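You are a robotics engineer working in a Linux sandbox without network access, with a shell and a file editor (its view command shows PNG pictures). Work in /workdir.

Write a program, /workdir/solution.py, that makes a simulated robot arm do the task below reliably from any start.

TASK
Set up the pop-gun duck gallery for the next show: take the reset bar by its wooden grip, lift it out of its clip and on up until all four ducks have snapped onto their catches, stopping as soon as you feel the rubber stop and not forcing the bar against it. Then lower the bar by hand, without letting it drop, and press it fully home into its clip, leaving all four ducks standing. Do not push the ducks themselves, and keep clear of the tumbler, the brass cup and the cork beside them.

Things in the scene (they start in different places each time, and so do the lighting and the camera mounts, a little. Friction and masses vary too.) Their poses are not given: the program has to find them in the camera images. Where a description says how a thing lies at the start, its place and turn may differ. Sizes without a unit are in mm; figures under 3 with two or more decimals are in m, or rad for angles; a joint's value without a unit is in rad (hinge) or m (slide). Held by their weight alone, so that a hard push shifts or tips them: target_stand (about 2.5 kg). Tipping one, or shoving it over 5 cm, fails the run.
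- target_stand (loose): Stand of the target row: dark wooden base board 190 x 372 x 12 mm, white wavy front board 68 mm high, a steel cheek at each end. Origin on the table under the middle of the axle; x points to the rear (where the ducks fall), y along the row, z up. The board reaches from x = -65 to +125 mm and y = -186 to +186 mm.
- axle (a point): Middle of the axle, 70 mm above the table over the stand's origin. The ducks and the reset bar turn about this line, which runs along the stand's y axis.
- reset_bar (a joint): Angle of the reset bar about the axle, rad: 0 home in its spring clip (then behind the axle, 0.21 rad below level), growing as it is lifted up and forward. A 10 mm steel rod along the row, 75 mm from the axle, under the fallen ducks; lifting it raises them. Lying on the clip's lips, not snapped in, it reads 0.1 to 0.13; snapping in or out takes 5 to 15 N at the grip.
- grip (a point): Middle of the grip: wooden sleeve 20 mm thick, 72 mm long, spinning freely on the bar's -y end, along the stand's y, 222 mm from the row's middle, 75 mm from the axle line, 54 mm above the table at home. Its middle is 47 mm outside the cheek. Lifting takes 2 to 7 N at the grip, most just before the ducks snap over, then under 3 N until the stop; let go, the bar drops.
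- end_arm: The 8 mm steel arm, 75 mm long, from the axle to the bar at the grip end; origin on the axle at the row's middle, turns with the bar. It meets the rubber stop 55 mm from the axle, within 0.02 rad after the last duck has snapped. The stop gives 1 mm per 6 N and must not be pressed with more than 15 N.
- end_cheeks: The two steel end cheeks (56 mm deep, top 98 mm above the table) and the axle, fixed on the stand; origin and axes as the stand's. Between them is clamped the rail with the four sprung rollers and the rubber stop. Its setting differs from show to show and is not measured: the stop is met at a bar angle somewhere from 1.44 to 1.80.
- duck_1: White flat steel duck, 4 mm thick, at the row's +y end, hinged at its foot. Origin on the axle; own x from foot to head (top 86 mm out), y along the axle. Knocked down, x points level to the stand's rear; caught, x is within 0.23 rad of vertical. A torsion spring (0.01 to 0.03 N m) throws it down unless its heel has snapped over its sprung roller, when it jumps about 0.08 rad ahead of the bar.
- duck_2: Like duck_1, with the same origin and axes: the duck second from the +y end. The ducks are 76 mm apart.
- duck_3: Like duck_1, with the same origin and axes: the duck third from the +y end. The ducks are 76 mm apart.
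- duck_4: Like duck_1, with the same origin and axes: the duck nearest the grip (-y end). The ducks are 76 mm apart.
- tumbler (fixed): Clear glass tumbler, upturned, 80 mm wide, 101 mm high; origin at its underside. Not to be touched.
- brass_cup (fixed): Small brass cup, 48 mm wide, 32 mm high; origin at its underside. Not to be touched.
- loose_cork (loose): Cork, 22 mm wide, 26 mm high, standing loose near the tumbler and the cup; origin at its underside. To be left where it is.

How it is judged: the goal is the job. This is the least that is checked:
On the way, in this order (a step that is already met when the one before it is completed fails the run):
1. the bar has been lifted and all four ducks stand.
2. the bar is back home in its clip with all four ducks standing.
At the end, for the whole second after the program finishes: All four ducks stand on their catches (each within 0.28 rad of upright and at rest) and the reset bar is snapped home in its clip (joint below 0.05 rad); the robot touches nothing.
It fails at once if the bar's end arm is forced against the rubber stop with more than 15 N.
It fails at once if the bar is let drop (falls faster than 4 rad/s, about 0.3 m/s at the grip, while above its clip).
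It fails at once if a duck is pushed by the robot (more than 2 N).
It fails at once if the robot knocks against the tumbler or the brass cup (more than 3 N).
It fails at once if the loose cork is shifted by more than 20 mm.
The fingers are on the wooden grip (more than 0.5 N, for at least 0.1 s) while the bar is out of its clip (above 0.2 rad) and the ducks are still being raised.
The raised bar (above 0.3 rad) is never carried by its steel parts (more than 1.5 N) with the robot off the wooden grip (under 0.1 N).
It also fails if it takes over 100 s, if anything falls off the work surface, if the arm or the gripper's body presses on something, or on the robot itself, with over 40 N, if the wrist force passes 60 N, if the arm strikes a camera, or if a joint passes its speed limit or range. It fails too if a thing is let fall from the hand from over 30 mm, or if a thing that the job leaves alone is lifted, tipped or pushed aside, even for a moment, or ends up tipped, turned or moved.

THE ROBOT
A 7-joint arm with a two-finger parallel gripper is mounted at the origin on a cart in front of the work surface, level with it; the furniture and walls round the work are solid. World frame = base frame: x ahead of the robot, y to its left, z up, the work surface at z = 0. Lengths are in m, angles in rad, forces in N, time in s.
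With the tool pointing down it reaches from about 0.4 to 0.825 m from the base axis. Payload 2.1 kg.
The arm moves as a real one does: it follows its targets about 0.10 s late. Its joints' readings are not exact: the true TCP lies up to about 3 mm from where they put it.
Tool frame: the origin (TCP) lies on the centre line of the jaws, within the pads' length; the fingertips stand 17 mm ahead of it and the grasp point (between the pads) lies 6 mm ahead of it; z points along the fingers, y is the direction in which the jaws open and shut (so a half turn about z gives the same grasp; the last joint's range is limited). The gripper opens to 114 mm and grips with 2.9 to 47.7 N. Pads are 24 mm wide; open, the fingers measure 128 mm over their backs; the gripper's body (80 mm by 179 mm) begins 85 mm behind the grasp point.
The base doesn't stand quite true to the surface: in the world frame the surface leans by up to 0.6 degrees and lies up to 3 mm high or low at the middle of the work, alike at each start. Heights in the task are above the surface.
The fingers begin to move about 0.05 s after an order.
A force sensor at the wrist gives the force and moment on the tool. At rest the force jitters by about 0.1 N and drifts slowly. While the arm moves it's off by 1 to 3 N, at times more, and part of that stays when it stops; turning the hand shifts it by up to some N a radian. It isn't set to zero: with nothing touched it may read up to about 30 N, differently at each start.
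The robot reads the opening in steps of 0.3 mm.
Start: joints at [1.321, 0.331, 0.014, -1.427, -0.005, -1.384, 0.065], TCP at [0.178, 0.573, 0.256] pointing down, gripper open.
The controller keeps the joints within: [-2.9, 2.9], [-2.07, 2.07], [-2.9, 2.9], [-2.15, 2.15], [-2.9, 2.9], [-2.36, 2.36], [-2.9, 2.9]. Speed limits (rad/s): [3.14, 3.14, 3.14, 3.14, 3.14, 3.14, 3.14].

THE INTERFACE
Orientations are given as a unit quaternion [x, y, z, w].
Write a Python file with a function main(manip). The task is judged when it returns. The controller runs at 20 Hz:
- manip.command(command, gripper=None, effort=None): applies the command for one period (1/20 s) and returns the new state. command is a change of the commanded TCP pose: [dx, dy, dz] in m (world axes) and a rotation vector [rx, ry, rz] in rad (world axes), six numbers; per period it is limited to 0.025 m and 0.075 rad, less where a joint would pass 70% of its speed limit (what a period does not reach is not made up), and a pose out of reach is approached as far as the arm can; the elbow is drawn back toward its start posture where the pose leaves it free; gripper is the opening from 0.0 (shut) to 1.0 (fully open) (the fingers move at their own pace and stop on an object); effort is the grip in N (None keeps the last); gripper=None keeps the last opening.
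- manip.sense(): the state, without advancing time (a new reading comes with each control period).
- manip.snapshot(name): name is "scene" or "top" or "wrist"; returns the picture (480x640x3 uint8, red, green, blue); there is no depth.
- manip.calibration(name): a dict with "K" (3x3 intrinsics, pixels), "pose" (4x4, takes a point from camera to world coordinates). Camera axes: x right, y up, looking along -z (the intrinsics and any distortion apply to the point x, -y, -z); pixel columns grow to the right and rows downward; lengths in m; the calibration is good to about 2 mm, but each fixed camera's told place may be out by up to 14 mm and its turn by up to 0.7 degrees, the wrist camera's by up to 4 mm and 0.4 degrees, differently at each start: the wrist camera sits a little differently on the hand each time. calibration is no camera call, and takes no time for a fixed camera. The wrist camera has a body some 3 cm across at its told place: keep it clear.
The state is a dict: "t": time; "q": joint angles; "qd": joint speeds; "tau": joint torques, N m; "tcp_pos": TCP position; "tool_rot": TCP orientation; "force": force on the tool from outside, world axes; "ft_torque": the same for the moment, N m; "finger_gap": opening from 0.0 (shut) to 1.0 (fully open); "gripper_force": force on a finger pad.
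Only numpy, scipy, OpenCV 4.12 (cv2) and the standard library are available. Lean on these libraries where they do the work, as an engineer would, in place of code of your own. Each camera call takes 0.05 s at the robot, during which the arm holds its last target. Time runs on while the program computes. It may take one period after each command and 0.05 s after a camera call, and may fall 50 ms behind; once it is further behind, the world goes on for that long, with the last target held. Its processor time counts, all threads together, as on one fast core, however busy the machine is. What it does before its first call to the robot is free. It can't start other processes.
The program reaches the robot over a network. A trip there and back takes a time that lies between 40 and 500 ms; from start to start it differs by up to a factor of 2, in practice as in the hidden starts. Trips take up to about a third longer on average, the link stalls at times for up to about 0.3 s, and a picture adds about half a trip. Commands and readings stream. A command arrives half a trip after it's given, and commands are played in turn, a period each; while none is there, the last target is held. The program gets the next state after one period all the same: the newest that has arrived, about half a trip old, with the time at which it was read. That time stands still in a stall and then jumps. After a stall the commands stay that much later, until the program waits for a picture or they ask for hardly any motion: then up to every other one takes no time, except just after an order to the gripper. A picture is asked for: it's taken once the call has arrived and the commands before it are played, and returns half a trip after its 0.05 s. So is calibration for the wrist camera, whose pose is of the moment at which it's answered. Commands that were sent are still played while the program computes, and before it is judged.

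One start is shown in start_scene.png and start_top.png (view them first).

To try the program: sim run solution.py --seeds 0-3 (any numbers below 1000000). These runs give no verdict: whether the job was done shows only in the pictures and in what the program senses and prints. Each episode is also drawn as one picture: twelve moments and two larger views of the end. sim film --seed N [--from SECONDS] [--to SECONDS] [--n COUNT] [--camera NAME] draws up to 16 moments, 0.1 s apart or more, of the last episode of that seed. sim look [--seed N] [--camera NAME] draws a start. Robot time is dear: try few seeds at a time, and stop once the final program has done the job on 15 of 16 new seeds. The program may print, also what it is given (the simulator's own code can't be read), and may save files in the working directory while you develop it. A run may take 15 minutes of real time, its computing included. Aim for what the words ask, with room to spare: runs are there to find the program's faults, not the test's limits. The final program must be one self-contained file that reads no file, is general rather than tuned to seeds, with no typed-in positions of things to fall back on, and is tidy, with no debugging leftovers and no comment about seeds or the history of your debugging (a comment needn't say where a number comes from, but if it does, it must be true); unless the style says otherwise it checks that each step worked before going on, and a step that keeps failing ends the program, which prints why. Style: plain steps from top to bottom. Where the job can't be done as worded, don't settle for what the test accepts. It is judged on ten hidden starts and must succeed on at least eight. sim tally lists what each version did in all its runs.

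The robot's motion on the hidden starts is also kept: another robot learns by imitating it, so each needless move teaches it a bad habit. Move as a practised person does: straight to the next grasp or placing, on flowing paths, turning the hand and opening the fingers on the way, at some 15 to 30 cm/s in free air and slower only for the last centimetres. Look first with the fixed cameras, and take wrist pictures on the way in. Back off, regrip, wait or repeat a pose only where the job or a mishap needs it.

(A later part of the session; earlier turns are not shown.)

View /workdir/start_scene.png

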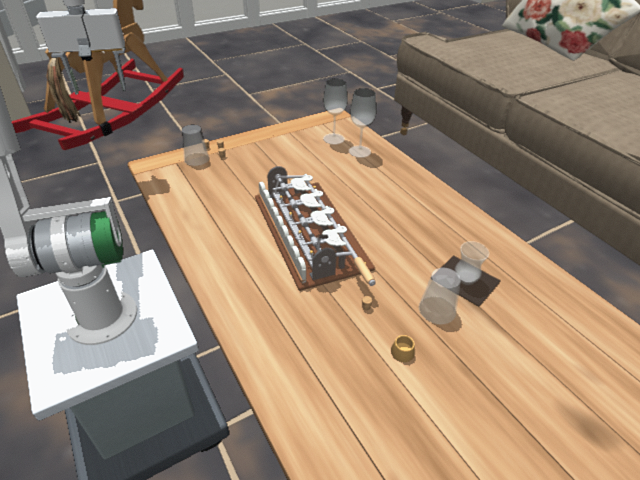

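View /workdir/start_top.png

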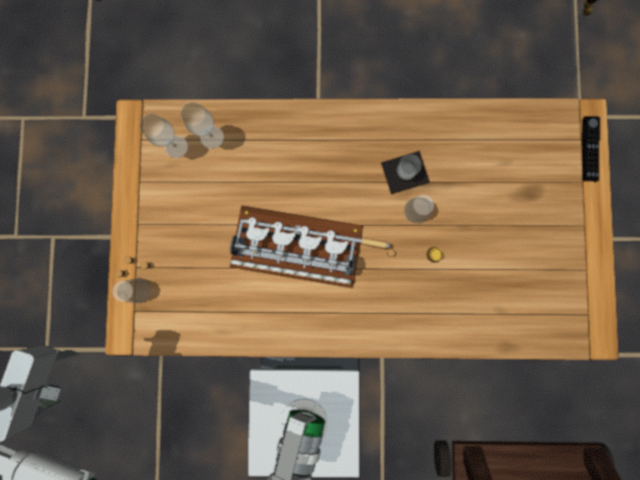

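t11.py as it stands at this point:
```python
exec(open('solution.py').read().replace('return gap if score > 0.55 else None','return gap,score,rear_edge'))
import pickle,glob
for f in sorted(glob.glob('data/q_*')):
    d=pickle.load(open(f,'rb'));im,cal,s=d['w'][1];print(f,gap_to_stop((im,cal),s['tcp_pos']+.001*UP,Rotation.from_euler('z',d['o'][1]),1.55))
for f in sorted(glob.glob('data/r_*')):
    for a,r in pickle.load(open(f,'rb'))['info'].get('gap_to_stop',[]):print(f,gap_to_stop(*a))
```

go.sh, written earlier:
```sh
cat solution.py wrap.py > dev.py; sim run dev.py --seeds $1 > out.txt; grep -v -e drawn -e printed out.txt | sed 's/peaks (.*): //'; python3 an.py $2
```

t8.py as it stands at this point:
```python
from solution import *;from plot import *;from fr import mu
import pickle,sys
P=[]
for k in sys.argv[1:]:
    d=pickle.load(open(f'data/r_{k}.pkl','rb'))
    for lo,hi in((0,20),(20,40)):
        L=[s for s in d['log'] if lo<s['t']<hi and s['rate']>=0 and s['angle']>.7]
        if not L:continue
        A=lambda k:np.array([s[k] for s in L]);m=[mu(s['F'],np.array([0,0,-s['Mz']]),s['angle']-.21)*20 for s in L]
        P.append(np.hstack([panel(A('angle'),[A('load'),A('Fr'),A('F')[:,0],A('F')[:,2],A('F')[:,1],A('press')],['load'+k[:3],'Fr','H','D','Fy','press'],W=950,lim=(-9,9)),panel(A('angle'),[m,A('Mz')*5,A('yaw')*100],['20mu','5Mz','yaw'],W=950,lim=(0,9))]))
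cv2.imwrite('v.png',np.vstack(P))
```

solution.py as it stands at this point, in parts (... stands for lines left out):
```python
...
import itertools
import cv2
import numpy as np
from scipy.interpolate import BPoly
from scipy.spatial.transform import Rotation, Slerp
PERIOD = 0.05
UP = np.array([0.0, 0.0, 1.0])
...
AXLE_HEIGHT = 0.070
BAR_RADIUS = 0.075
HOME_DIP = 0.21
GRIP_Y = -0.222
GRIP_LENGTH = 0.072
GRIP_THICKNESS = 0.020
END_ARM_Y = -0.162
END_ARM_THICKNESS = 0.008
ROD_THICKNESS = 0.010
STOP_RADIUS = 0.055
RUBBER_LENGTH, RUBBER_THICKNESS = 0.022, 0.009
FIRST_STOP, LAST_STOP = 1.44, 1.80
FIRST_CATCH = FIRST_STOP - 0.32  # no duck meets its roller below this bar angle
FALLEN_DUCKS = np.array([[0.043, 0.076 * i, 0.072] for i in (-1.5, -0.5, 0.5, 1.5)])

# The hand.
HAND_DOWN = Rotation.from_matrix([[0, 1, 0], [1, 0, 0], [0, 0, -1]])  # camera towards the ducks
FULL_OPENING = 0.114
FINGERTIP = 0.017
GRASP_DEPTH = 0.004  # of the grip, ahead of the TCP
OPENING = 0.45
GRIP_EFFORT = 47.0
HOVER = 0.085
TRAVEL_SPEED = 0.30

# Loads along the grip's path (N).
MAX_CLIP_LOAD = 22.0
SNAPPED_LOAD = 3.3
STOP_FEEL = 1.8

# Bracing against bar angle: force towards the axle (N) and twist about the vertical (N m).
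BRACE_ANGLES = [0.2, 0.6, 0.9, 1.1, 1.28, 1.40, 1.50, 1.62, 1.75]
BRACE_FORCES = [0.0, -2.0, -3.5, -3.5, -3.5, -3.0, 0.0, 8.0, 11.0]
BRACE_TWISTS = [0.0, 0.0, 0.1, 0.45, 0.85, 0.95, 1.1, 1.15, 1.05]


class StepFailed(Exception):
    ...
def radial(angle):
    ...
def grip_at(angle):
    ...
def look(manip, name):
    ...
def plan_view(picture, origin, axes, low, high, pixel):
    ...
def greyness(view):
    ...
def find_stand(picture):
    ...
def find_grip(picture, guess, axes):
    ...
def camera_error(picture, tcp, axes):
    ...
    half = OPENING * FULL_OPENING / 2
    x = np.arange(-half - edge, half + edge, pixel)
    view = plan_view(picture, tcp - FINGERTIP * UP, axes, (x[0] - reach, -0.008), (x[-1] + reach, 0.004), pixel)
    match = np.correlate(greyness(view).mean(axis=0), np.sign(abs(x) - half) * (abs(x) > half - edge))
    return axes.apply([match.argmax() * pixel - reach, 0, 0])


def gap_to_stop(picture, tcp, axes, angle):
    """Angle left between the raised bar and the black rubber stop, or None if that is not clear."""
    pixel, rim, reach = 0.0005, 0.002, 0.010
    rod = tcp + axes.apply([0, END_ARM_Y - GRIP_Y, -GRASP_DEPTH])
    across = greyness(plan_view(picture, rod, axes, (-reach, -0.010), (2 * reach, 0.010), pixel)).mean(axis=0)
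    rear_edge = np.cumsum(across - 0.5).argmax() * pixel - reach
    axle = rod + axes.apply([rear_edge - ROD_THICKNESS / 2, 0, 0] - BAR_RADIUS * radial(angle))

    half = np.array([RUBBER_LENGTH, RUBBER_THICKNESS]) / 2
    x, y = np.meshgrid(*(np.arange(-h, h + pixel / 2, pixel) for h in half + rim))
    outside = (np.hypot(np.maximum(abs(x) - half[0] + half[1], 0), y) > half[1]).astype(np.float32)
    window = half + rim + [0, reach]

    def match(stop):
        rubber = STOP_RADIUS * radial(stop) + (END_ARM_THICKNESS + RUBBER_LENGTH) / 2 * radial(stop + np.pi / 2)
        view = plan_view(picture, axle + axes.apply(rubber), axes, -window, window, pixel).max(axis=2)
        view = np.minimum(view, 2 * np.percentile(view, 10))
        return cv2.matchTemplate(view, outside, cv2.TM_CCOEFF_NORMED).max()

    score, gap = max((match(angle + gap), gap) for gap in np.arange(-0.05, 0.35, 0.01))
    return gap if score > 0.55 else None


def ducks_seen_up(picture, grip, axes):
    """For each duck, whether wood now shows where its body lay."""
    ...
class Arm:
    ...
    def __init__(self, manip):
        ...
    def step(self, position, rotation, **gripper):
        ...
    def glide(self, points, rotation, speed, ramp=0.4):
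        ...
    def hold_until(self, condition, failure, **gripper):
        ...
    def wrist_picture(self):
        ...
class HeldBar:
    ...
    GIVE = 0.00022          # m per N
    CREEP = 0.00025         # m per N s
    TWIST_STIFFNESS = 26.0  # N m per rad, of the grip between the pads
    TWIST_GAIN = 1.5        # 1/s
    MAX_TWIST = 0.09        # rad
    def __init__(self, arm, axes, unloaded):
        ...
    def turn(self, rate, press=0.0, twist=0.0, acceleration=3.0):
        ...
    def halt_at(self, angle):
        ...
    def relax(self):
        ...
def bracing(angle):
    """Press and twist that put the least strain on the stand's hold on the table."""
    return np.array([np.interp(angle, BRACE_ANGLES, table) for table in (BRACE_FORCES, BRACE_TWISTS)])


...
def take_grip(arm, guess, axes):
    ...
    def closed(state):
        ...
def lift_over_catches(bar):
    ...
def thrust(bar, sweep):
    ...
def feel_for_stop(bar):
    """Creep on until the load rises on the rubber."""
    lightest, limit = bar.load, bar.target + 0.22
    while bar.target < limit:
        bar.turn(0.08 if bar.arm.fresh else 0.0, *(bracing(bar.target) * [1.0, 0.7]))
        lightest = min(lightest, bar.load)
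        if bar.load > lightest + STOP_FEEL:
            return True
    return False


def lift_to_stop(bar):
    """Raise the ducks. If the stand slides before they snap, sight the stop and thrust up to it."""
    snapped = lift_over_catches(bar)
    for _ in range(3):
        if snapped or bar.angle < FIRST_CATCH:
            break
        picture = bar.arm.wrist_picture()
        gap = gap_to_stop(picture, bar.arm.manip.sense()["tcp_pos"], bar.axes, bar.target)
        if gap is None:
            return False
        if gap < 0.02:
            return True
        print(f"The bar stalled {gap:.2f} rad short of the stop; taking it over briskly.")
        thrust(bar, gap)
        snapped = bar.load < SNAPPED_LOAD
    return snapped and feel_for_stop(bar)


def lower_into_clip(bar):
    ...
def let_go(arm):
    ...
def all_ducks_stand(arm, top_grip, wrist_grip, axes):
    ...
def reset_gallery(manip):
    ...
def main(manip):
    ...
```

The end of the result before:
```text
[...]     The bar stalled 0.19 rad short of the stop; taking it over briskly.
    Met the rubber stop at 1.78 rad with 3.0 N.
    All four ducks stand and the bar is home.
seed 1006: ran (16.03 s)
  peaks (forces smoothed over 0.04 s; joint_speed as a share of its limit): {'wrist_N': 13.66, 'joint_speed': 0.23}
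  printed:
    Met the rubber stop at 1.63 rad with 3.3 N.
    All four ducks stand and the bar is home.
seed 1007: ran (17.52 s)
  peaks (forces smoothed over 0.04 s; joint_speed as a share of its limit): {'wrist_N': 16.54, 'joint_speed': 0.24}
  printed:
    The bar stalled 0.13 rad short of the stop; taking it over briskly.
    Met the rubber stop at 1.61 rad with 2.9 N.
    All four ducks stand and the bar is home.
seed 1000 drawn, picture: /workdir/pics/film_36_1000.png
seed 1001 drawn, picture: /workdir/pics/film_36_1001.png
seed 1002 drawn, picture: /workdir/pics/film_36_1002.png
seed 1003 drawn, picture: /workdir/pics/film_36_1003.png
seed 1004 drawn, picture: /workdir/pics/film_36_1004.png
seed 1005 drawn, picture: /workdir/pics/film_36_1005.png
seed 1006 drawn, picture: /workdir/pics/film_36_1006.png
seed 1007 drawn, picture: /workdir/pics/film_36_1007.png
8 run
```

```bash
cd /workdir; bash go.sh 1004,1007; python3 t11.py; cp $(sim film --seed 1004 --from 7 --to 13 --n 16 --camera wrist | grep -o '/workdir.*png') v3.png; python3 - <<'E'
import pickle,re
k=re.findall(r' id (\d+)',open('out.txt').read())[0]
for s in pickle.load(open(f'data/r_{k}.pkl','rb'))['log']:
    if s['target']>1.3 and s['rate']>=0:print('%.2f tg %.3f a %.3f ld %.1f'%(s['t'],s['target'],s['angle'],s['load']),s['F'].round(1),'Mz %.2f yaw %.3f'%(s['Mz'],s['yaw']))
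E
```

View /workdir/v.png

View /workdir/v3.png

```text
seed 1004: ran (20.1 s)
  {'wrist_N': 10.59, 'joint_speed': 0.31}
      find_stand (array([0.456, 0.008, 0.   ]), np.float64(0.03))
      find_grip [10.  14.5  0. ]
      camera_error 1.5
      gap_to_stop (np.float64(1.4721526307288153), np.float64(0.19000000000000006))
    The bar stalled 0.19 rad short of the stop; taking it over briskly.
      gap_to_stop (np.float64(1.6621526307288155), np.float64(0.16000000000000003))
    The bar stalled 0.16 rad short of the stop; taking it over briskly.
      gap_to_stop (np.float64(1.8221526307288156), np.float64(0.09000000000000001))
    The bar stalled 0.09 rad short of the stop; taking it over briskly.
    Gave up the lift at 1.88 rad and 6.7 N without meeting the stop.
      ducks_seen_up [ True  True  True  True]
    All four ducks stand and the bar is home.
      done at 17.9333 id 233909
seed 1007: ran (18.27 s)
  {'wrist_N': 16.54, 'joint_speed': 0.24}
      find_stand (array([0.574, 0.228, 0.   ]), np.float64(-0.04))
      find_grip [ 7.5 12.5  0. ]
      camera_error -0.5
      gap_to_stop (np.float64(1.4496189297472775), np.float64(0.13000000000000006))
    The bar stalled 0.13 rad short of the stop; taking it over briskly.
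    Met the rubber stop at 1.61 rad with 2.9 N.
      ducks_seen_up [False  True  True  True]
      ducks_seen_up [ True False False False]
    All four ducks stand and the bar is home.
      done at 16.1667 id 652376
2 run
1004 top 1.88 snap peak 6.5 stop load 7.3 home load -5.2 end-start [-5.8  1.9 -0.2] maxgap 19.2
1007 top 1.62 snap peak 6.3 stop load 4.1 home load -6.2 end-start [-2.   0.1 -0.2] maxgap 19.2
data/q_113718.pkl (np.float64(-0.019999999999999997), np.float32(0.8234516), np.float64(0.0055))
data/q_418001.pkl (np.float64(0.14), np.float32(0.7987104), np.float64(0.009))
data/r_222597.pkl (np.float64(0.17000000000000004), np.float32(0.87908304), np.float64(0.003000000000000001))
data/r_233909.pkl (np.float64(0.19000000000000006), np.float32(0.92670953), np.float64(0.003000000000000001))
data/r_233909.pkl (np.float64(0.16000000000000003), np.float32(0.9025862), np.float64(0.0025000000000000005))
data/r_233909.pkl (np.float64(0.09000000000000001), np.float32(0.8910634), np.float64(0.0055))
data/r_31377.pkl (np.float64(0.17000000000000004), np.float32(0.8547508), np.float64(0.0045000000000000005))
data/r_652376.pkl (np.float64(0.13000000000000006), np.float32(0.92802113), np.float64(0.0025000000000000005))
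8.28 tg 1.301 a 1.271 ld 3.6 [ 1.7  3.4 -4.2] Mz 0.65 yaw 0.039
8.32 tg 1.311 a 1.280 ld 3.6 [ 1.7  3.  -4.4] Mz 0.69 yaw 0.041
8.38 tg 1.321 a 1.294 ld 3.7 [ 1.9  2.7 -4.6] Mz 0.75 yaw 0.043
8.43 tg 1.331 a 1.303 ld 3.7 [ 1.7  2.8 -4.5] Mz 0.80 yaw 0.045
8.47 tg 1.341 a 1.314 ld 3.7 [ 2.   2.4 -4.3] Mz 0.83 yaw 0.046
8.53 tg 1.351 a 1.327 ld 3.8 [ 2.3  2.  -4. ] Mz 0.88 yaw 0.048
8.58 tg 1.361 a 1.338 ld 3.9 [ 2.9  1.8 -3.4] Mz 0.91 yaw 0.049
8.63 tg 1.371 a 1.348 ld 3.9 [ 2.6  1.9 -3.4] Mz 0.92 yaw 0.051
8.68 tg 1.381 a 1.357 ld 3.7 [ 2.2  1.9 -3.5] Mz 0.90 yaw 0.053
8.73 tg 1.391 a 1.366 ld 3.7 [ 2.4  1.4 -3.9] Mz 0.88 yaw 0.054
8.78 tg 1.401 a 1.375 ld 3.7 [ 2.4  1.5 -3.9] Mz 0.89 yaw 0.055
8.83 tg 1.411 a 1.383 ld 4.1 [ 3.   1.  -4.7] Mz 0.92 yaw 0.055
8.88 tg 1.421 a 1.393 ld 4.4 [ 3.1  1.1 -4.8] Mz 0.92 yaw 0.056
8.93 tg 1.431 a 1.402 ld 4.9 [ 3.7  0.5 -5.5] Mz 0.94 yaw 0.056
8.97 tg 1.441 a 1.410 ld 5.2 [ 3.7  1.1 -5.5] Mz 0.95 yaw 0.057
9.03 tg 1.451 a 1.420 ld 5.8 [ 4.7  1.  -5.8] Mz 0.96 yaw 0.057
9.08 tg 1.461 a 1.430 ld 6.2 [ 5.   0.8 -5.4] Mz 0.97 yaw 0.058
9.13 tg 1.471 a 1.442 ld 6.1 [ 4.4  1.2 -5.7] Mz 1.00 yaw 0.059
9.18 tg 1.481 a 1.456 ld 6.0 [ 4.2  0.8 -6. ] Mz 1.00 yaw 0.059
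9.22 tg 1.491 a 1.469 ld 5.9 [ 4.1  1.3 -6. ] Mz 1.00 yaw 0.059
9.23 tg 1.501 a 1.471 ld 5.8 [ 4.1  1.  -5.9] Mz 1.00 yaw 0.059
9.33 tg 1.511 a 1.500 ld 5.6 [ 3.8  1.3 -6.7] Mz 0.95 yaw 0.062
9.38 tg 1.521 a 1.511 ld 5.5 [ 3.4 -0.1 -8. ] Mz 0.93 yaw 0.063
9.43 tg 1.531 a 1.517 ld 5.4 [ 3.4  0.2 -7.9] Mz 0.90 yaw 0.064
9.48 tg 1.541 a 1.524 ld 5.3 [ 3.2 -0.4 -8.1] Mz 0.88 yaw 0.065
9.53 tg 1.551 a 1.533 ld 5.5 [ 3.5 -0.5 -9.2] Mz 0.89 yaw 0.065
9.57 tg 1.561 a 1.541 ld 5.2 [ 3.   0.  -8.8] Mz 0.90 yaw 0.066
9.63 tg 1.571 a 1.554 ld 5.0 [ 2.8 -0.3 -9.1] Mz 0.91 yaw 0.067
9.68 tg 1.581 a 1.560 ld 5.2 [ 3.5  0.3 -9. ] Mz 0.90 yaw 0.067
9.73 tg 1.472 a 1.475 ld 5.7 [ 3.6  0.4 -9.2] Mz 0.90 yaw 0.068
10.24 tg 1.520 a 1.482 ld 5.2 [ 4.3  0.9 -2.2] Mz 0.89 yaw 0.072
10.29 tg 1.615 a 1.481 ld 5.2 [ 4.7  1.2 -2.1] Mz 0.90 yaw 0.072
10.34 tg 1.662 a 1.481 ld 5.2 [ 5.   1.  -1.4] Mz 0.90 yaw 0.072
10.39 tg 1.662 a 1.483 ld 5.8 [ 6.4  0.3 -1.2] Mz 0.91 yaw 0.072
10.44 tg 1.662 a 1.521 ld 6.2 [ 5.7 -0.7 -4.1] Mz 1.00 yaw 0.072
10.49 tg 1.662 a 1.597 ld 6.5 [ 6.2  0.1 -3.6] Mz 1.07 yaw 0.070
10.55 tg 1.662 a 1.663 ld 5.1 [ 3.6  0.6 -2.2] Mz 1.00 yaw 0.073
10.59 tg 1.662 a 1.675 ld 4.2 [ 3.   1.4 -2. ] Mz 0.89 yaw 0.076
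10.64 tg 1.662 a 1.681 ld 3.5 [2.8 1.8 0. ] Mz 0.81 yaw 0.078
10.69 tg 1.662 a 1.679 ld 3.3 [3.3 2.1 1.2] Mz 0.81 yaw 0.078
11.14 tg 1.702 a 1.666 ld 3.9 [5.  1.4 4.8] Mz 0.85 yaw 0.079
11.19 tg 1.782 a 1.666 ld 4.1 [5.1 1.7 5.3] Mz 0.85 yaw 0.079
11.25 tg 1.822 a 1.666 ld 4.2 [5.  1.6 5.7] Mz 0.84 yaw 0.079
11.29 tg 1.822 a 1.668 ld 4.9 [6.1 1.4 5.2] Mz 0.86 yaw 0.079
11.34 tg 1.822 a 1.695 ld 4.9 [ 5.4 -0.2  5.3] Mz 0.88 yaw 0.080
11.39 tg 1.822 a 1.761 ld 3.4 [2.1 0.2 7.3] Mz 0.88 yaw 0.080
11.44 tg 1.822 a 1.804 ld 3.7 [3.8 3.5 6.4] Mz 0.80 yaw 0.078
11.49 tg 1.822 a 1.808 ld 4.6 [5.4 0.5 5.4] Mz 0.86 yaw 0.079
11.54 tg 1.822 a 1.806 ld 5.2 [ 5.6 -0.   5.8] Mz 0.89 yaw 0.080
11.58 tg 1.822 a 1.809 ld 5.5 [5.7 1.7 6.9] Mz 0.87 yaw 0.080
12.05 tg 1.845 a 1.808 ld 5.6 [5.4 1.4 7.4] Mz 0.90 yaw 0.081
12.10 tg 1.890 a 1.808 ld 5.7 [5.5 1.4 7.5] Mz 0.90 yaw 0.081
12.15 tg 1.912 a 1.808 ld 5.6 [5.4 1.3 7.5] Mz 0.91 yaw 0.081
12.20 tg 1.912 a 1.809 ld 5.8 [5.8 1.1 7.5] Mz 0.91 yaw 0.081
12.25 tg 1.912 a 1.817 ld 6.7 [7.3 0.4 6.6] Mz 0.92 yaw 0.082
12.30 tg 1.912 a 1.838 ld 7.3 [ 7.7 -0.   5.4] Mz 1.00 yaw 0.081
12.35 tg 1.912 a 1.865 ld 7.1 [ 6.2 -0.1  7.7] Mz 1.06 yaw 0.080
12.40 tg 1.912 a 1.876 ld 6.9 [6.  0.9 8. ] Mz 1.07 yaw 0.079
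12.45 tg 1.912 a 1.878 ld 6.8 [6.  0.8 8.1] Mz 1.08 yaw 0.080
12.50 tg 1.912 a 1.877 ld 6.7 [5.9 0.9 8.4] Mz 1.09 yaw 0.080
```

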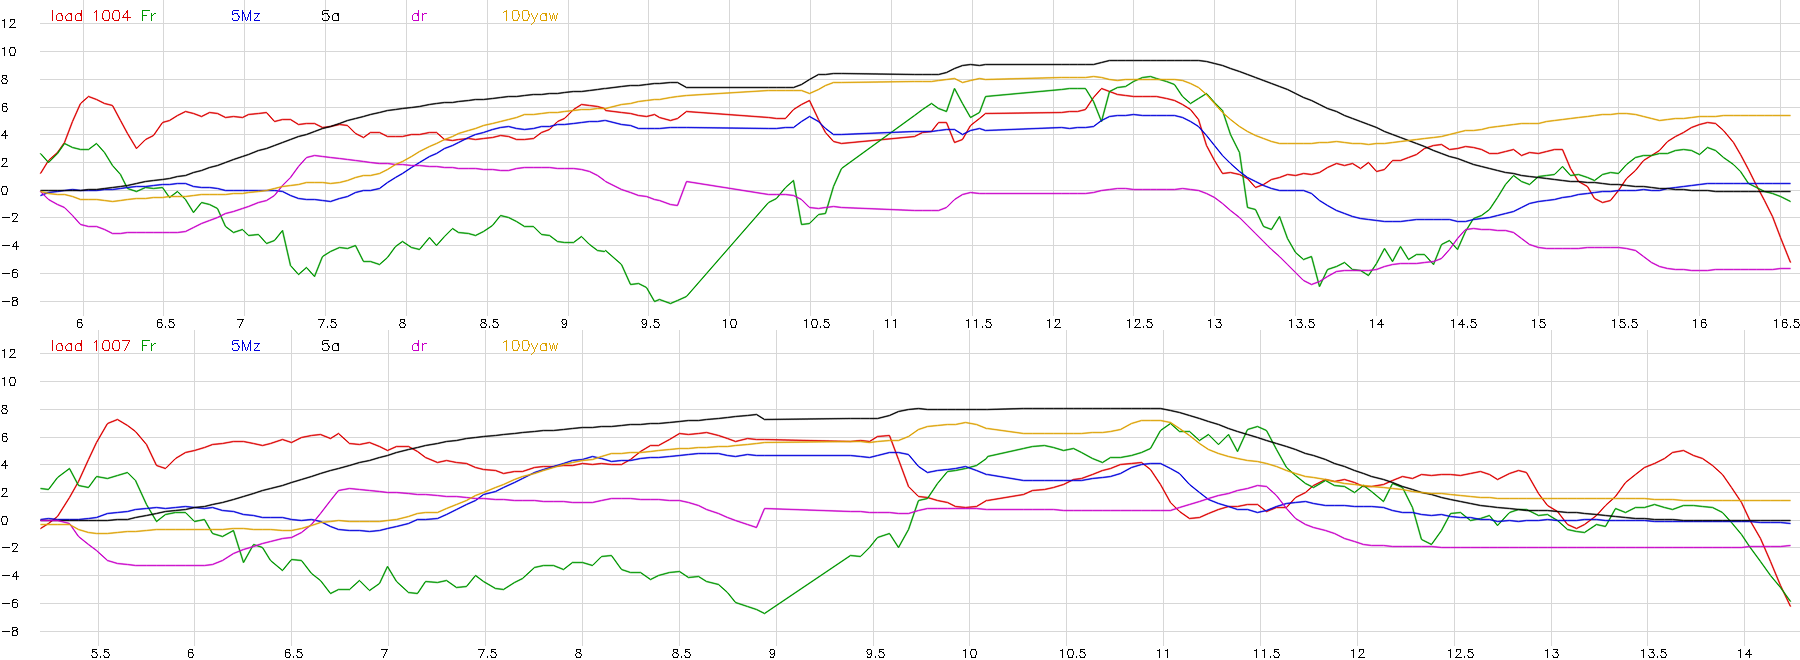

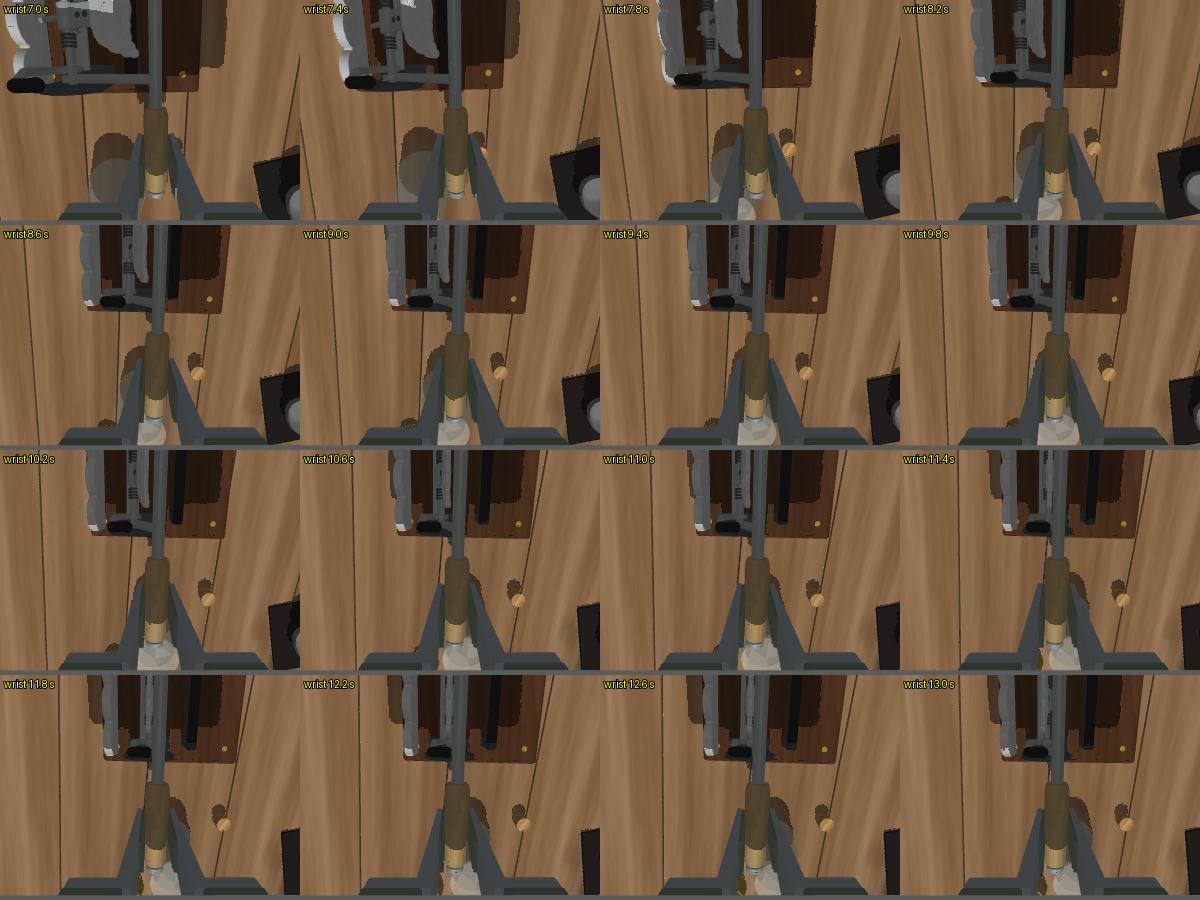

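```bash
cd /workdir; [ -f old3.py ] || cp solution.py old3.py; python3 - <<'E'
s=open('old3.py').read()
def R(a,b):
    global s
    assert a in s,a
    s=s.replace(a,b)
R('''def gap_to_stop(picture, tcp, axes, angle):
    """Angle left between the raised bar and the black rubber stop, or None if that is not clear."""''','''def gap_to_stop(picture, tcp, axes, stop):
    """Angle left between the held bar and the black rubber, given its rough angle; None if unclear."""''')
R('''    axle = rod + axes.apply([rear_edge - ROD_THICKNESS / 2, 0, 0] - BAR_RADIUS * radial(angle))
''','''    rod = rod + axes.apply([rear_edge - ROD_THICKNESS / 2, 0, 0])
''')
R('''
    def match(stop):
        rubber = STOP_RADIUS * radial(stop) + (END_ARM_THICKNESS + RUBBER_LENGTH) / 2 * radial(stop + np.pi / 2)
        view = plan_view(picture, axle + axes.apply(rubber), axes,''','''    rubber = STOP_RADIUS * radial(stop) + (END_ARM_THICKNESS + RUBBER_LENGTH) / 2 * radial(stop + np.pi / 2)

    def match(gap):
        place = rod + axes.apply(rubber - BAR_RADIUS * radial(stop - gap))
        view = plan_view(picture, place, axes,''')
R('match(angle + gap)','match(gap)')
R('if bar.load > lightest + STOP_FEEL:','if bar.load > min(lightest + STOP_FEEL, MAX_STOP_LOAD):')
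R('STOP_FEEL = 1.8\n','STOP_FEEL = 1.8\nMAX_STOP_LOAD = 6.5\n')
R('''    snapped = lift_over_catches(bar)
''','''    snapped = lift_over_catches(bar)
    stop = np.clip(bar.angle + STALL_GAP, FIRST_STOP, LAST_STOP)
''')
R('bar.axes, bar.target)','bar.axes, stop)')
R('''        if gap < 0.02:
            return True
''','''        bar.halt_at(stop - gap)
        if gap < STALL_GAP / 2:
            return gap < 0.035 or feel_for_stop(bar)
''')
R('FALLEN_DUCKS = np','STALL_GAP = 0.165                # the rollers resist most about this far before the stop\nFALLEN_DUCKS = np')
R('''Press and twist that put the least strain on the stand's hold on the table.''','''Press and twist that help the stand keep its hold on the table.''')
open('solution.py','w').write(s)
E
python3 - <<'E'
from solution import *
import pickle,glob
for f in sorted(glob.glob('data/r_*')):
    G=pickle.load(open(f,'rb'))['info'].get('gap_to_stop',[])
    if G:print(f,[round(gap_to_stop(*a[:3],G[0][0][3]+.165),2) for a,r in G])
E
bash go.sh 1004,1005,7
```

View /workdir/v.png

```text
data/r_222597.pkl [np.float64(0.17)]
data/r_233909.pkl [np.float64(0.18), np.float64(0.11), np.float64(0.02)]
data/r_31377.pkl [np.float64(0.17)]
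data/r_652376.pkl [np.float64(0.14)]
seed 1004: ran (20.11 s)
  {'wrist_N': 11.85, 'joint_speed': 0.31}
      find_stand (array([0.456, 0.008, 0.   ]), np.float64(0.03))
      find_grip [10.  14.5  0. ]
      camera_error 1.5
      gap_to_stop (np.float64(1.6401137235136718), np.float64(0.18000000000000005))
    The bar stalled 0.18 rad short of the stop; taking it over briskly.
    Met the rubber stop at 1.78 rad with 3.5 N.
      ducks_seen_up [ True  True  True  True]
    All four ducks stand and the bar is home.
      done at 17.925 id 233909
seed 1005: ran (19.02 s)
  {'wrist_N': 10.12, 'joint_speed': 0.25}
      find_stand (array([0.577, 0.169, 0.   ]), np.float64(0.08))
      find_grip [19. 21.  0.]
      camera_error 1.5
      gap_to_stop (np.float64(1.7161717134492183), np.float64(0.19000000000000006))
    The bar stalled 0.19 rad short of the stop; taking it over briskly.
    Met the rubber stop at 1.75 rad with 2.9 N.
      ducks_seen_up [False  True  True  True]
      ducks_seen_up [ True False False False]
    All four ducks stand and the bar is home.
      done at 16.95 id 1229135
seed 7: ran (17.99 s)
  {'wrist_N': 17.61, 'joint_speed': 0.26}
      find_stand (array([ 0.466,  0.222, -0.   ]), np.float64(-0.43))
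      find_grip [-1.5  0.5  0. ]
      camera_error 0.0
      gap_to_stop (np.float64(1.5638642492024308), np.float64(0.18000000000000005))
    The bar stalled 0.18 rad short of the stop; taking it over briskly.
    Met the rubber stop at 1.65 rad with 2.6 N.
      ducks_seen_up [False  True  True  True]
      ducks_seen_up [ True False False False]
    All four ducks stand and the bar is home.
      done at 15.9917 id 222597
3 run
1004 top 1.78 snap peak 7.2 stop load 4.2 home load -6.2 end-start [-5.   2.5 -0.3] maxgap 19.2
1005 top 1.76 snap peak 6.2 stop load 4.1 home load -5.2 end-start [-4.1  2.3 -0.1] maxgap 19.2
7 top 1.65 snap peak 6.5 stop load 3.4 home load -5.2 end-start [-3.4  0.  -0.2] maxgap 19.2
```

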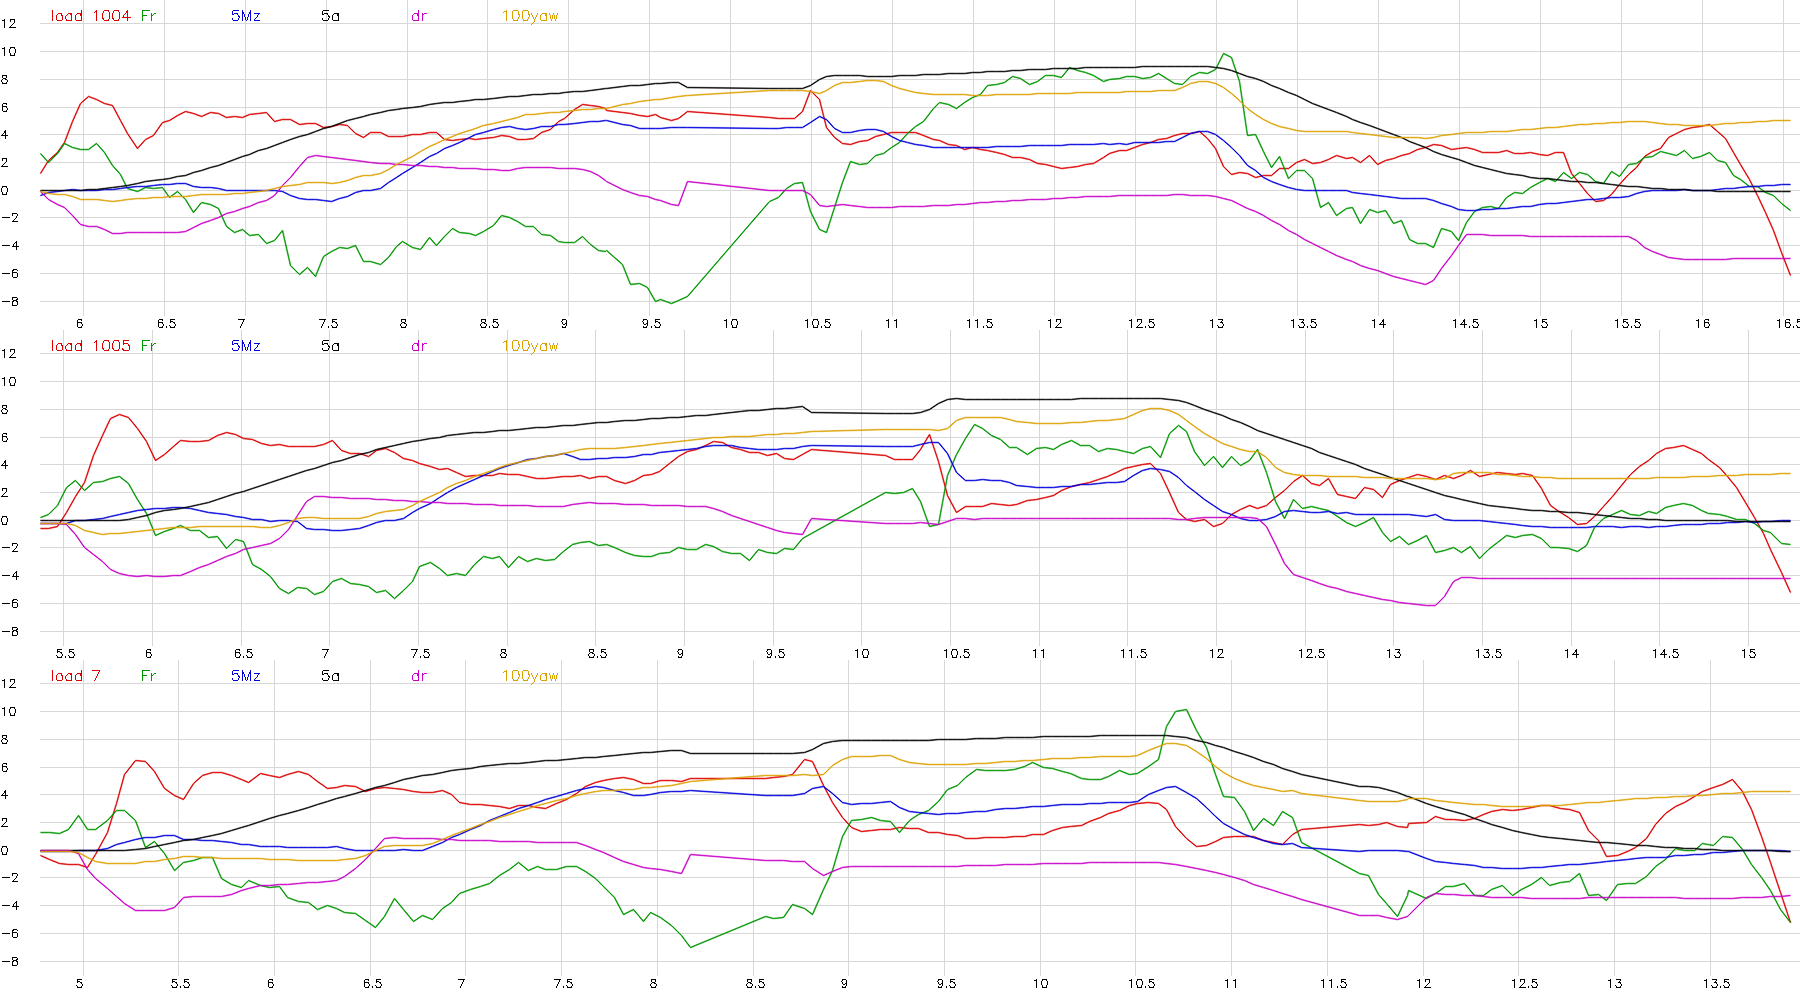

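```bash
cd /workdir; sim run solution.py --seeds 2000-2007 > f2.txt; grep -v -e printed -e drawn f2.txt | sed 's/peaks (.*): //'
```

```text
seed 2000: ran (16.39 s)
  {'wrist_N': 12.71, 'joint_speed': 0.28}
    Met the rubber stop at 1.63 rad with 1.9 N.
    All four ducks stand and the bar is home.
seed 2001: ran (16.79 s)
  {'wrist_N': 18.15, 'joint_speed': 0.25}
    Met the rubber stop at 1.54 rad with 2.7 N.
    All four ducks stand and the bar is home.
seed 2002: ran (16.76 s)
  {'wrist_N': 12.23, 'joint_speed': 0.23}
    The bar stalled 0.16 rad short of the stop; taking it over briskly.
    Met the rubber stop at 1.68 rad with 3.4 N.
    All four ducks stand and the bar is home.
seed 2003: ran (16.47 s)
  {'wrist_N': 11.88, 'joint_speed': 0.26}
    Met the rubber stop at 1.66 rad with 2.9 N.
    All four ducks stand and the bar is home.
seed 2004: ran (15.62 s)
  {'wrist_N': 12.4, 'joint_speed': 0.37}
    Met the rubber stop at 1.58 rad with 2.6 N.
    All four ducks stand and the bar is home.
seed 2005: ran (14.68 s)
  {'wrist_N': 12.39, 'joint_speed': 0.32}
    Met the rubber stop at 1.44 rad with 4.2 N.
    All four ducks stand and the bar is home.
seed 2006: ran (17.58 s)
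  {'wrist_N': 13.25, 'joint_speed': 0.26}
    The bar stalled 0.16 rad short of the stop; taking it over briskly.
    Met the rubber stop at 1.61 rad with 2.6 N.
    All four ducks stand and the bar is home.
seed 2007: ran (14.99 s)
  {'wrist_N': 11.62, 'joint_speed': 0.27}
    Met the rubber stop at 1.50 rad with 2.4 N.
    All four ducks stand and the bar is home.
8 run
```

```bash
cd /workdir; sim run solution.py --seeds 2008-2015 > f3.txt; grep -v -e printed -e drawn f3.txt | sed 's/peaks (.*): //'; python3 - <<'E'
import cv2,re,numpy as np
F=re.findall(r'/workdir\S+png',open('f2.txt').read()+open('f3.txt').read());I=[]
for f in F:
    a=cv2.imread(f);c=lambda y,x:cv2.resize(a[y+45:y+195,x+95:x+255],(320,300),interpolation=cv2.INTER_CUBIC)
    I.append(np.hstack([c(0,0),c(450,900),cv2.resize(a[675:1050,30:430],(320,300))]))
for n,o in(('v.png',0),('v2.png',8)):cv2.imwrite(n,np.vstack([np.hstack(I[i:i+2]) for i in range(o,o+8,2)]))
E
sim tally | tail -20
```

View /workdir/v.png

View /workdir/v2.png

```text
seed 2008: ran (15.57 s)
  {'wrist_N': 18.32, 'joint_speed': 0.3}
    Met the rubber stop at 1.51 rad with 3.9 N.
    All four ducks stand and the bar is home.
seed 2009: ran (16.57 s)
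  {'wrist_N': 17.19, 'joint_speed': 0.39}
    Met the rubber stop at 1.50 rad with 3.5 N.
    All four ducks stand and the bar is home.
seed 2010: ran (17.32 s)
  {'wrist_N': 17.67, 'joint_speed': 0.33}
    Met the rubber stop at 1.63 rad with 2.6 N.
    All four ducks stand and the bar is home.
seed 2011: ran (16.24 s)
  {'wrist_N': 14.41, 'joint_speed': 0.29}
    Met the rubber stop at 1.61 rad with 2.4 N.
    All four ducks stand and the bar is home.
seed 2012: ran (16.52 s)
  {'wrist_N': 12.36, 'joint_speed': 0.27}
    Met the rubber stop at 1.66 rad with 2.4 N.
    All four ducks stand and the bar is home.
seed 2013: ran (16.77 s)
  {'wrist_N': 16.23, 'joint_speed': 0.28}
    Met the rubber stop at 1.65 rad with 2.6 N.
    All four ducks stand and the bar is home.
seed 2014: ran (16.8 s)
  {'wrist_N': 15.09, 'joint_speed': 0.36}
    Met the rubber stop at 1.64 rad with 3.0 N.
    All four ducks stand and the bar is home.
seed 2015: ran (17.1 s)
  {'wrist_N': 13.25, 'joint_speed': 0.3}
    Met the rubber stop at 1.49 rad with 3.0 N.
    All four ducks stand and the bar is home.
8 run
version 1, probe.py: 2 runs, on seeds 0-1; peak wrist force 0 N, highest fall 0 mm, largest shift of a thing to be left alone 0 mm
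version 2, probe.py: 2 runs, on seeds 0-1; peak wrist force 1 N, highest fall 0 mm, largest shift of a thing to be left alone 0 mm
version 3, probe2.py: 2 runs, on seeds 0-1; peak wrist force 9 N, highest fall 0 mm, largest shift of a thing to be left alone 0 mm
version 4, dev.py: 4 runs, on seeds 0-3; peak wrist force 15 N, highest fall 0 mm, largest shift of a thing to be left alone 0 mm
version 5, dev.py: 6 runs, on seeds 0,2-6; peak wrist force 19 N, highest fall 0 mm, largest shift of a thing to be left alone 0 mm
version 6, dev.py: 4 runs, on seeds 2,7-9; peak wrist force 20 N, highest fall 0 mm, largest shift of a thing to be left alone 0 mm
version 7, dev.py: 8 runs, on seeds 203,205,219,226,240-242,245; peak wrist force 20 N, highest fall 0 mm, largest shift of a thing to be left alone 0 mm
version 8, solution.py: 8 runs, on seeds 1000-1007; peak wrist force 16 N, highest fall 0 mm, largest shift of a thing to be left alone 0 mm
version 9, dev.py: 2 runs, on seeds 1004,1007; peak wrist force 16 N, highest fall 0 mm, largest shift of a thing to be left alone 0 mm
version 10, dev.py: 3 runs, on seeds 7,1004-1005; peak wrist force 18 N, highest fall 0 mm, largest shift of a thing to be left alone 0 mm
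version 11, solution.py as it stands: 16 runs, on seeds 2000-2015; peak wrist force 18 N, highest fall 0 mm, largest shift of a thing to be left alone 0 mm
```

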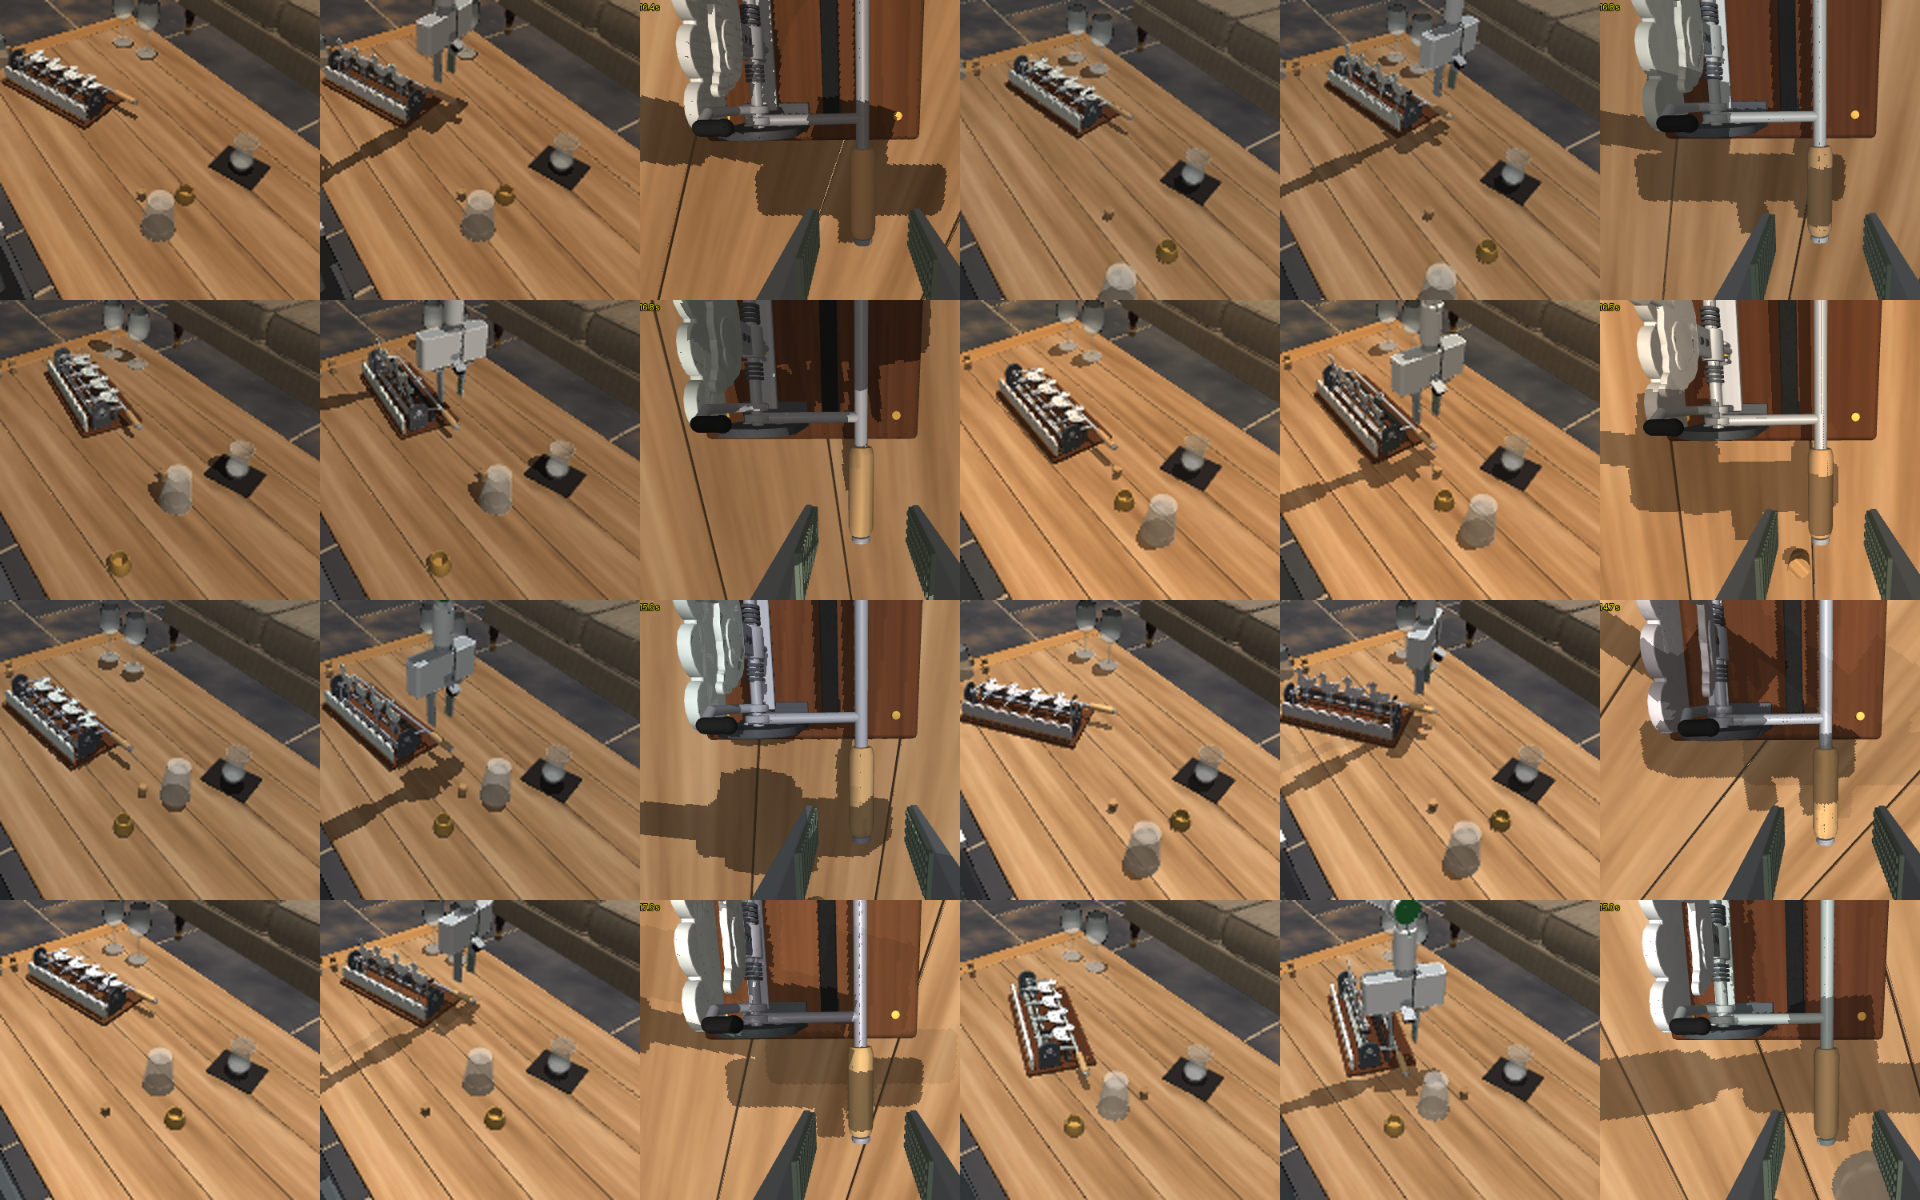

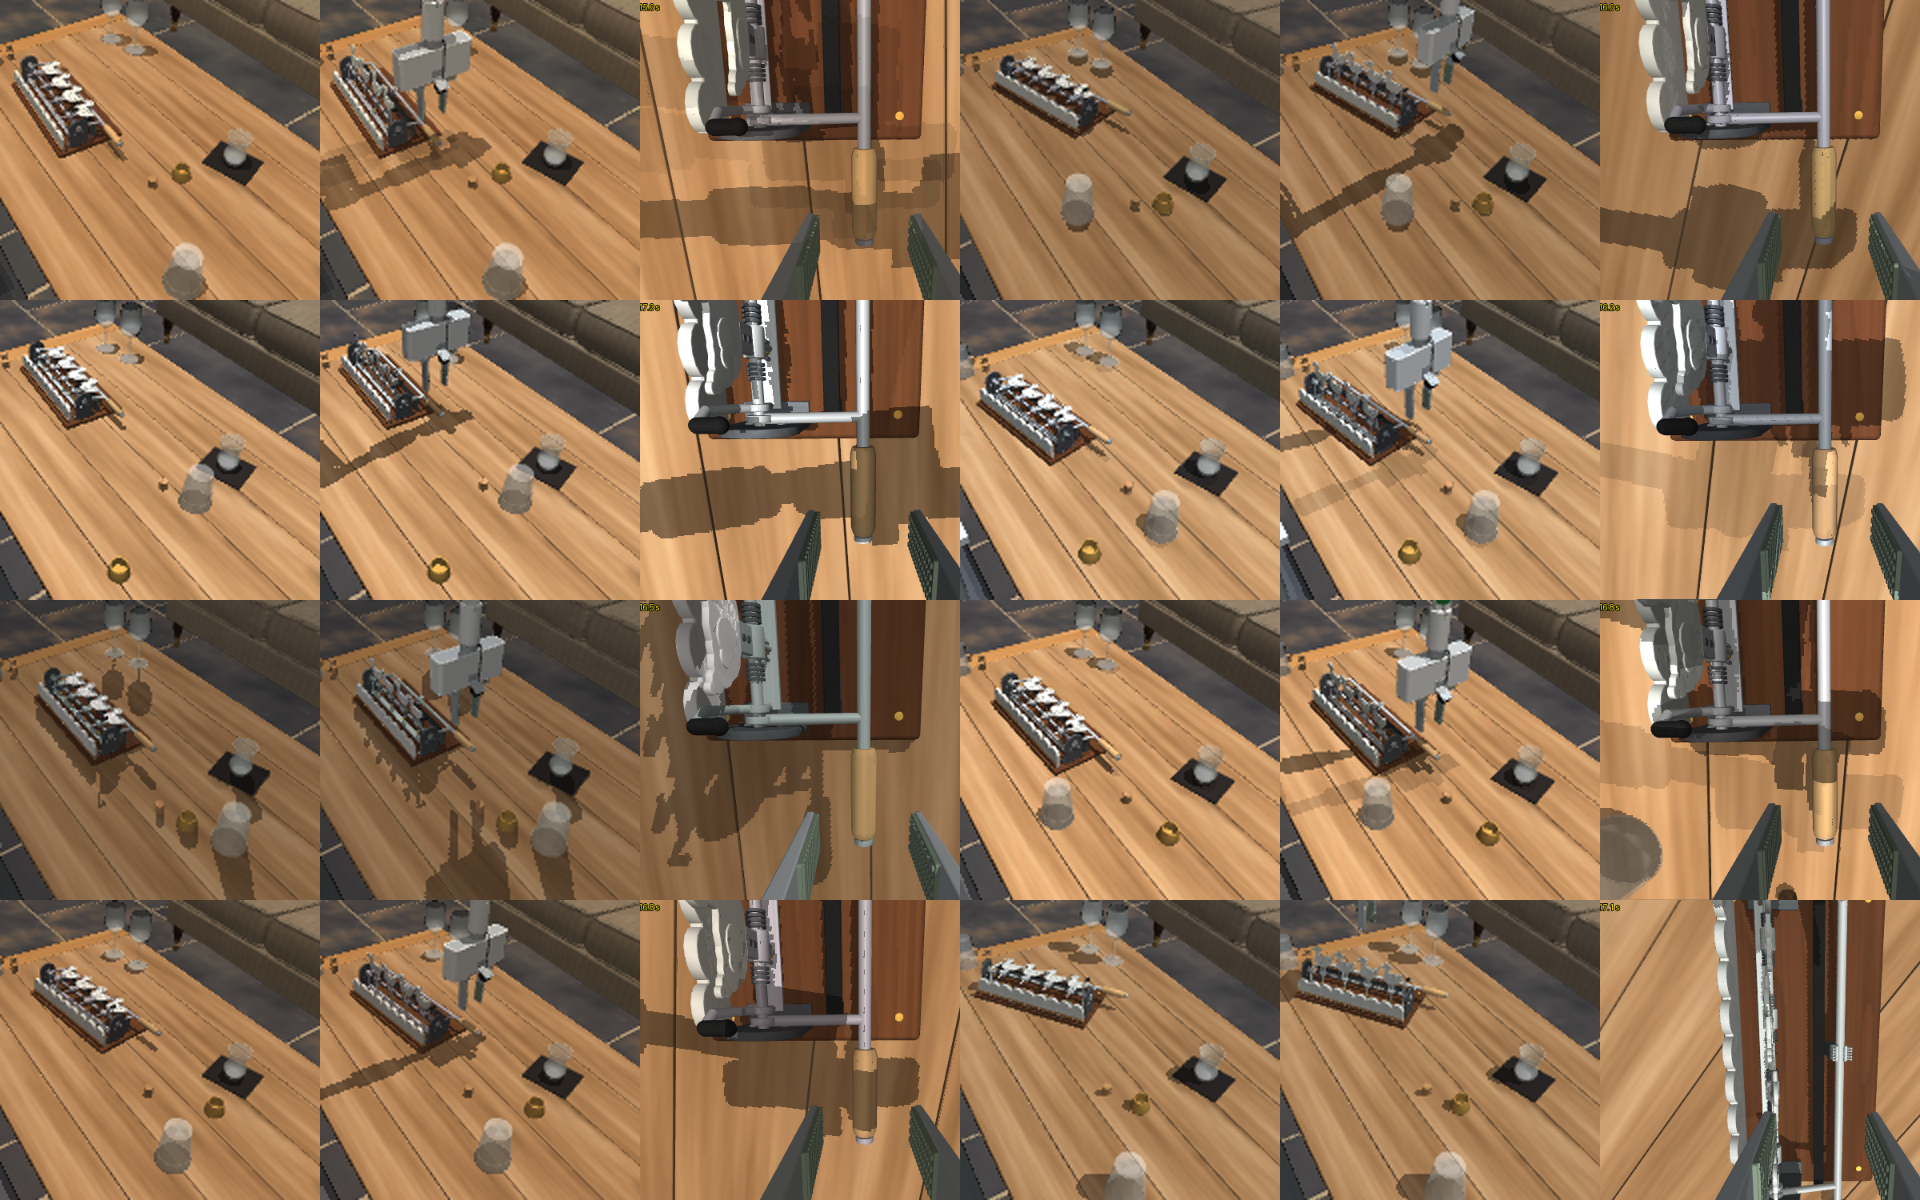

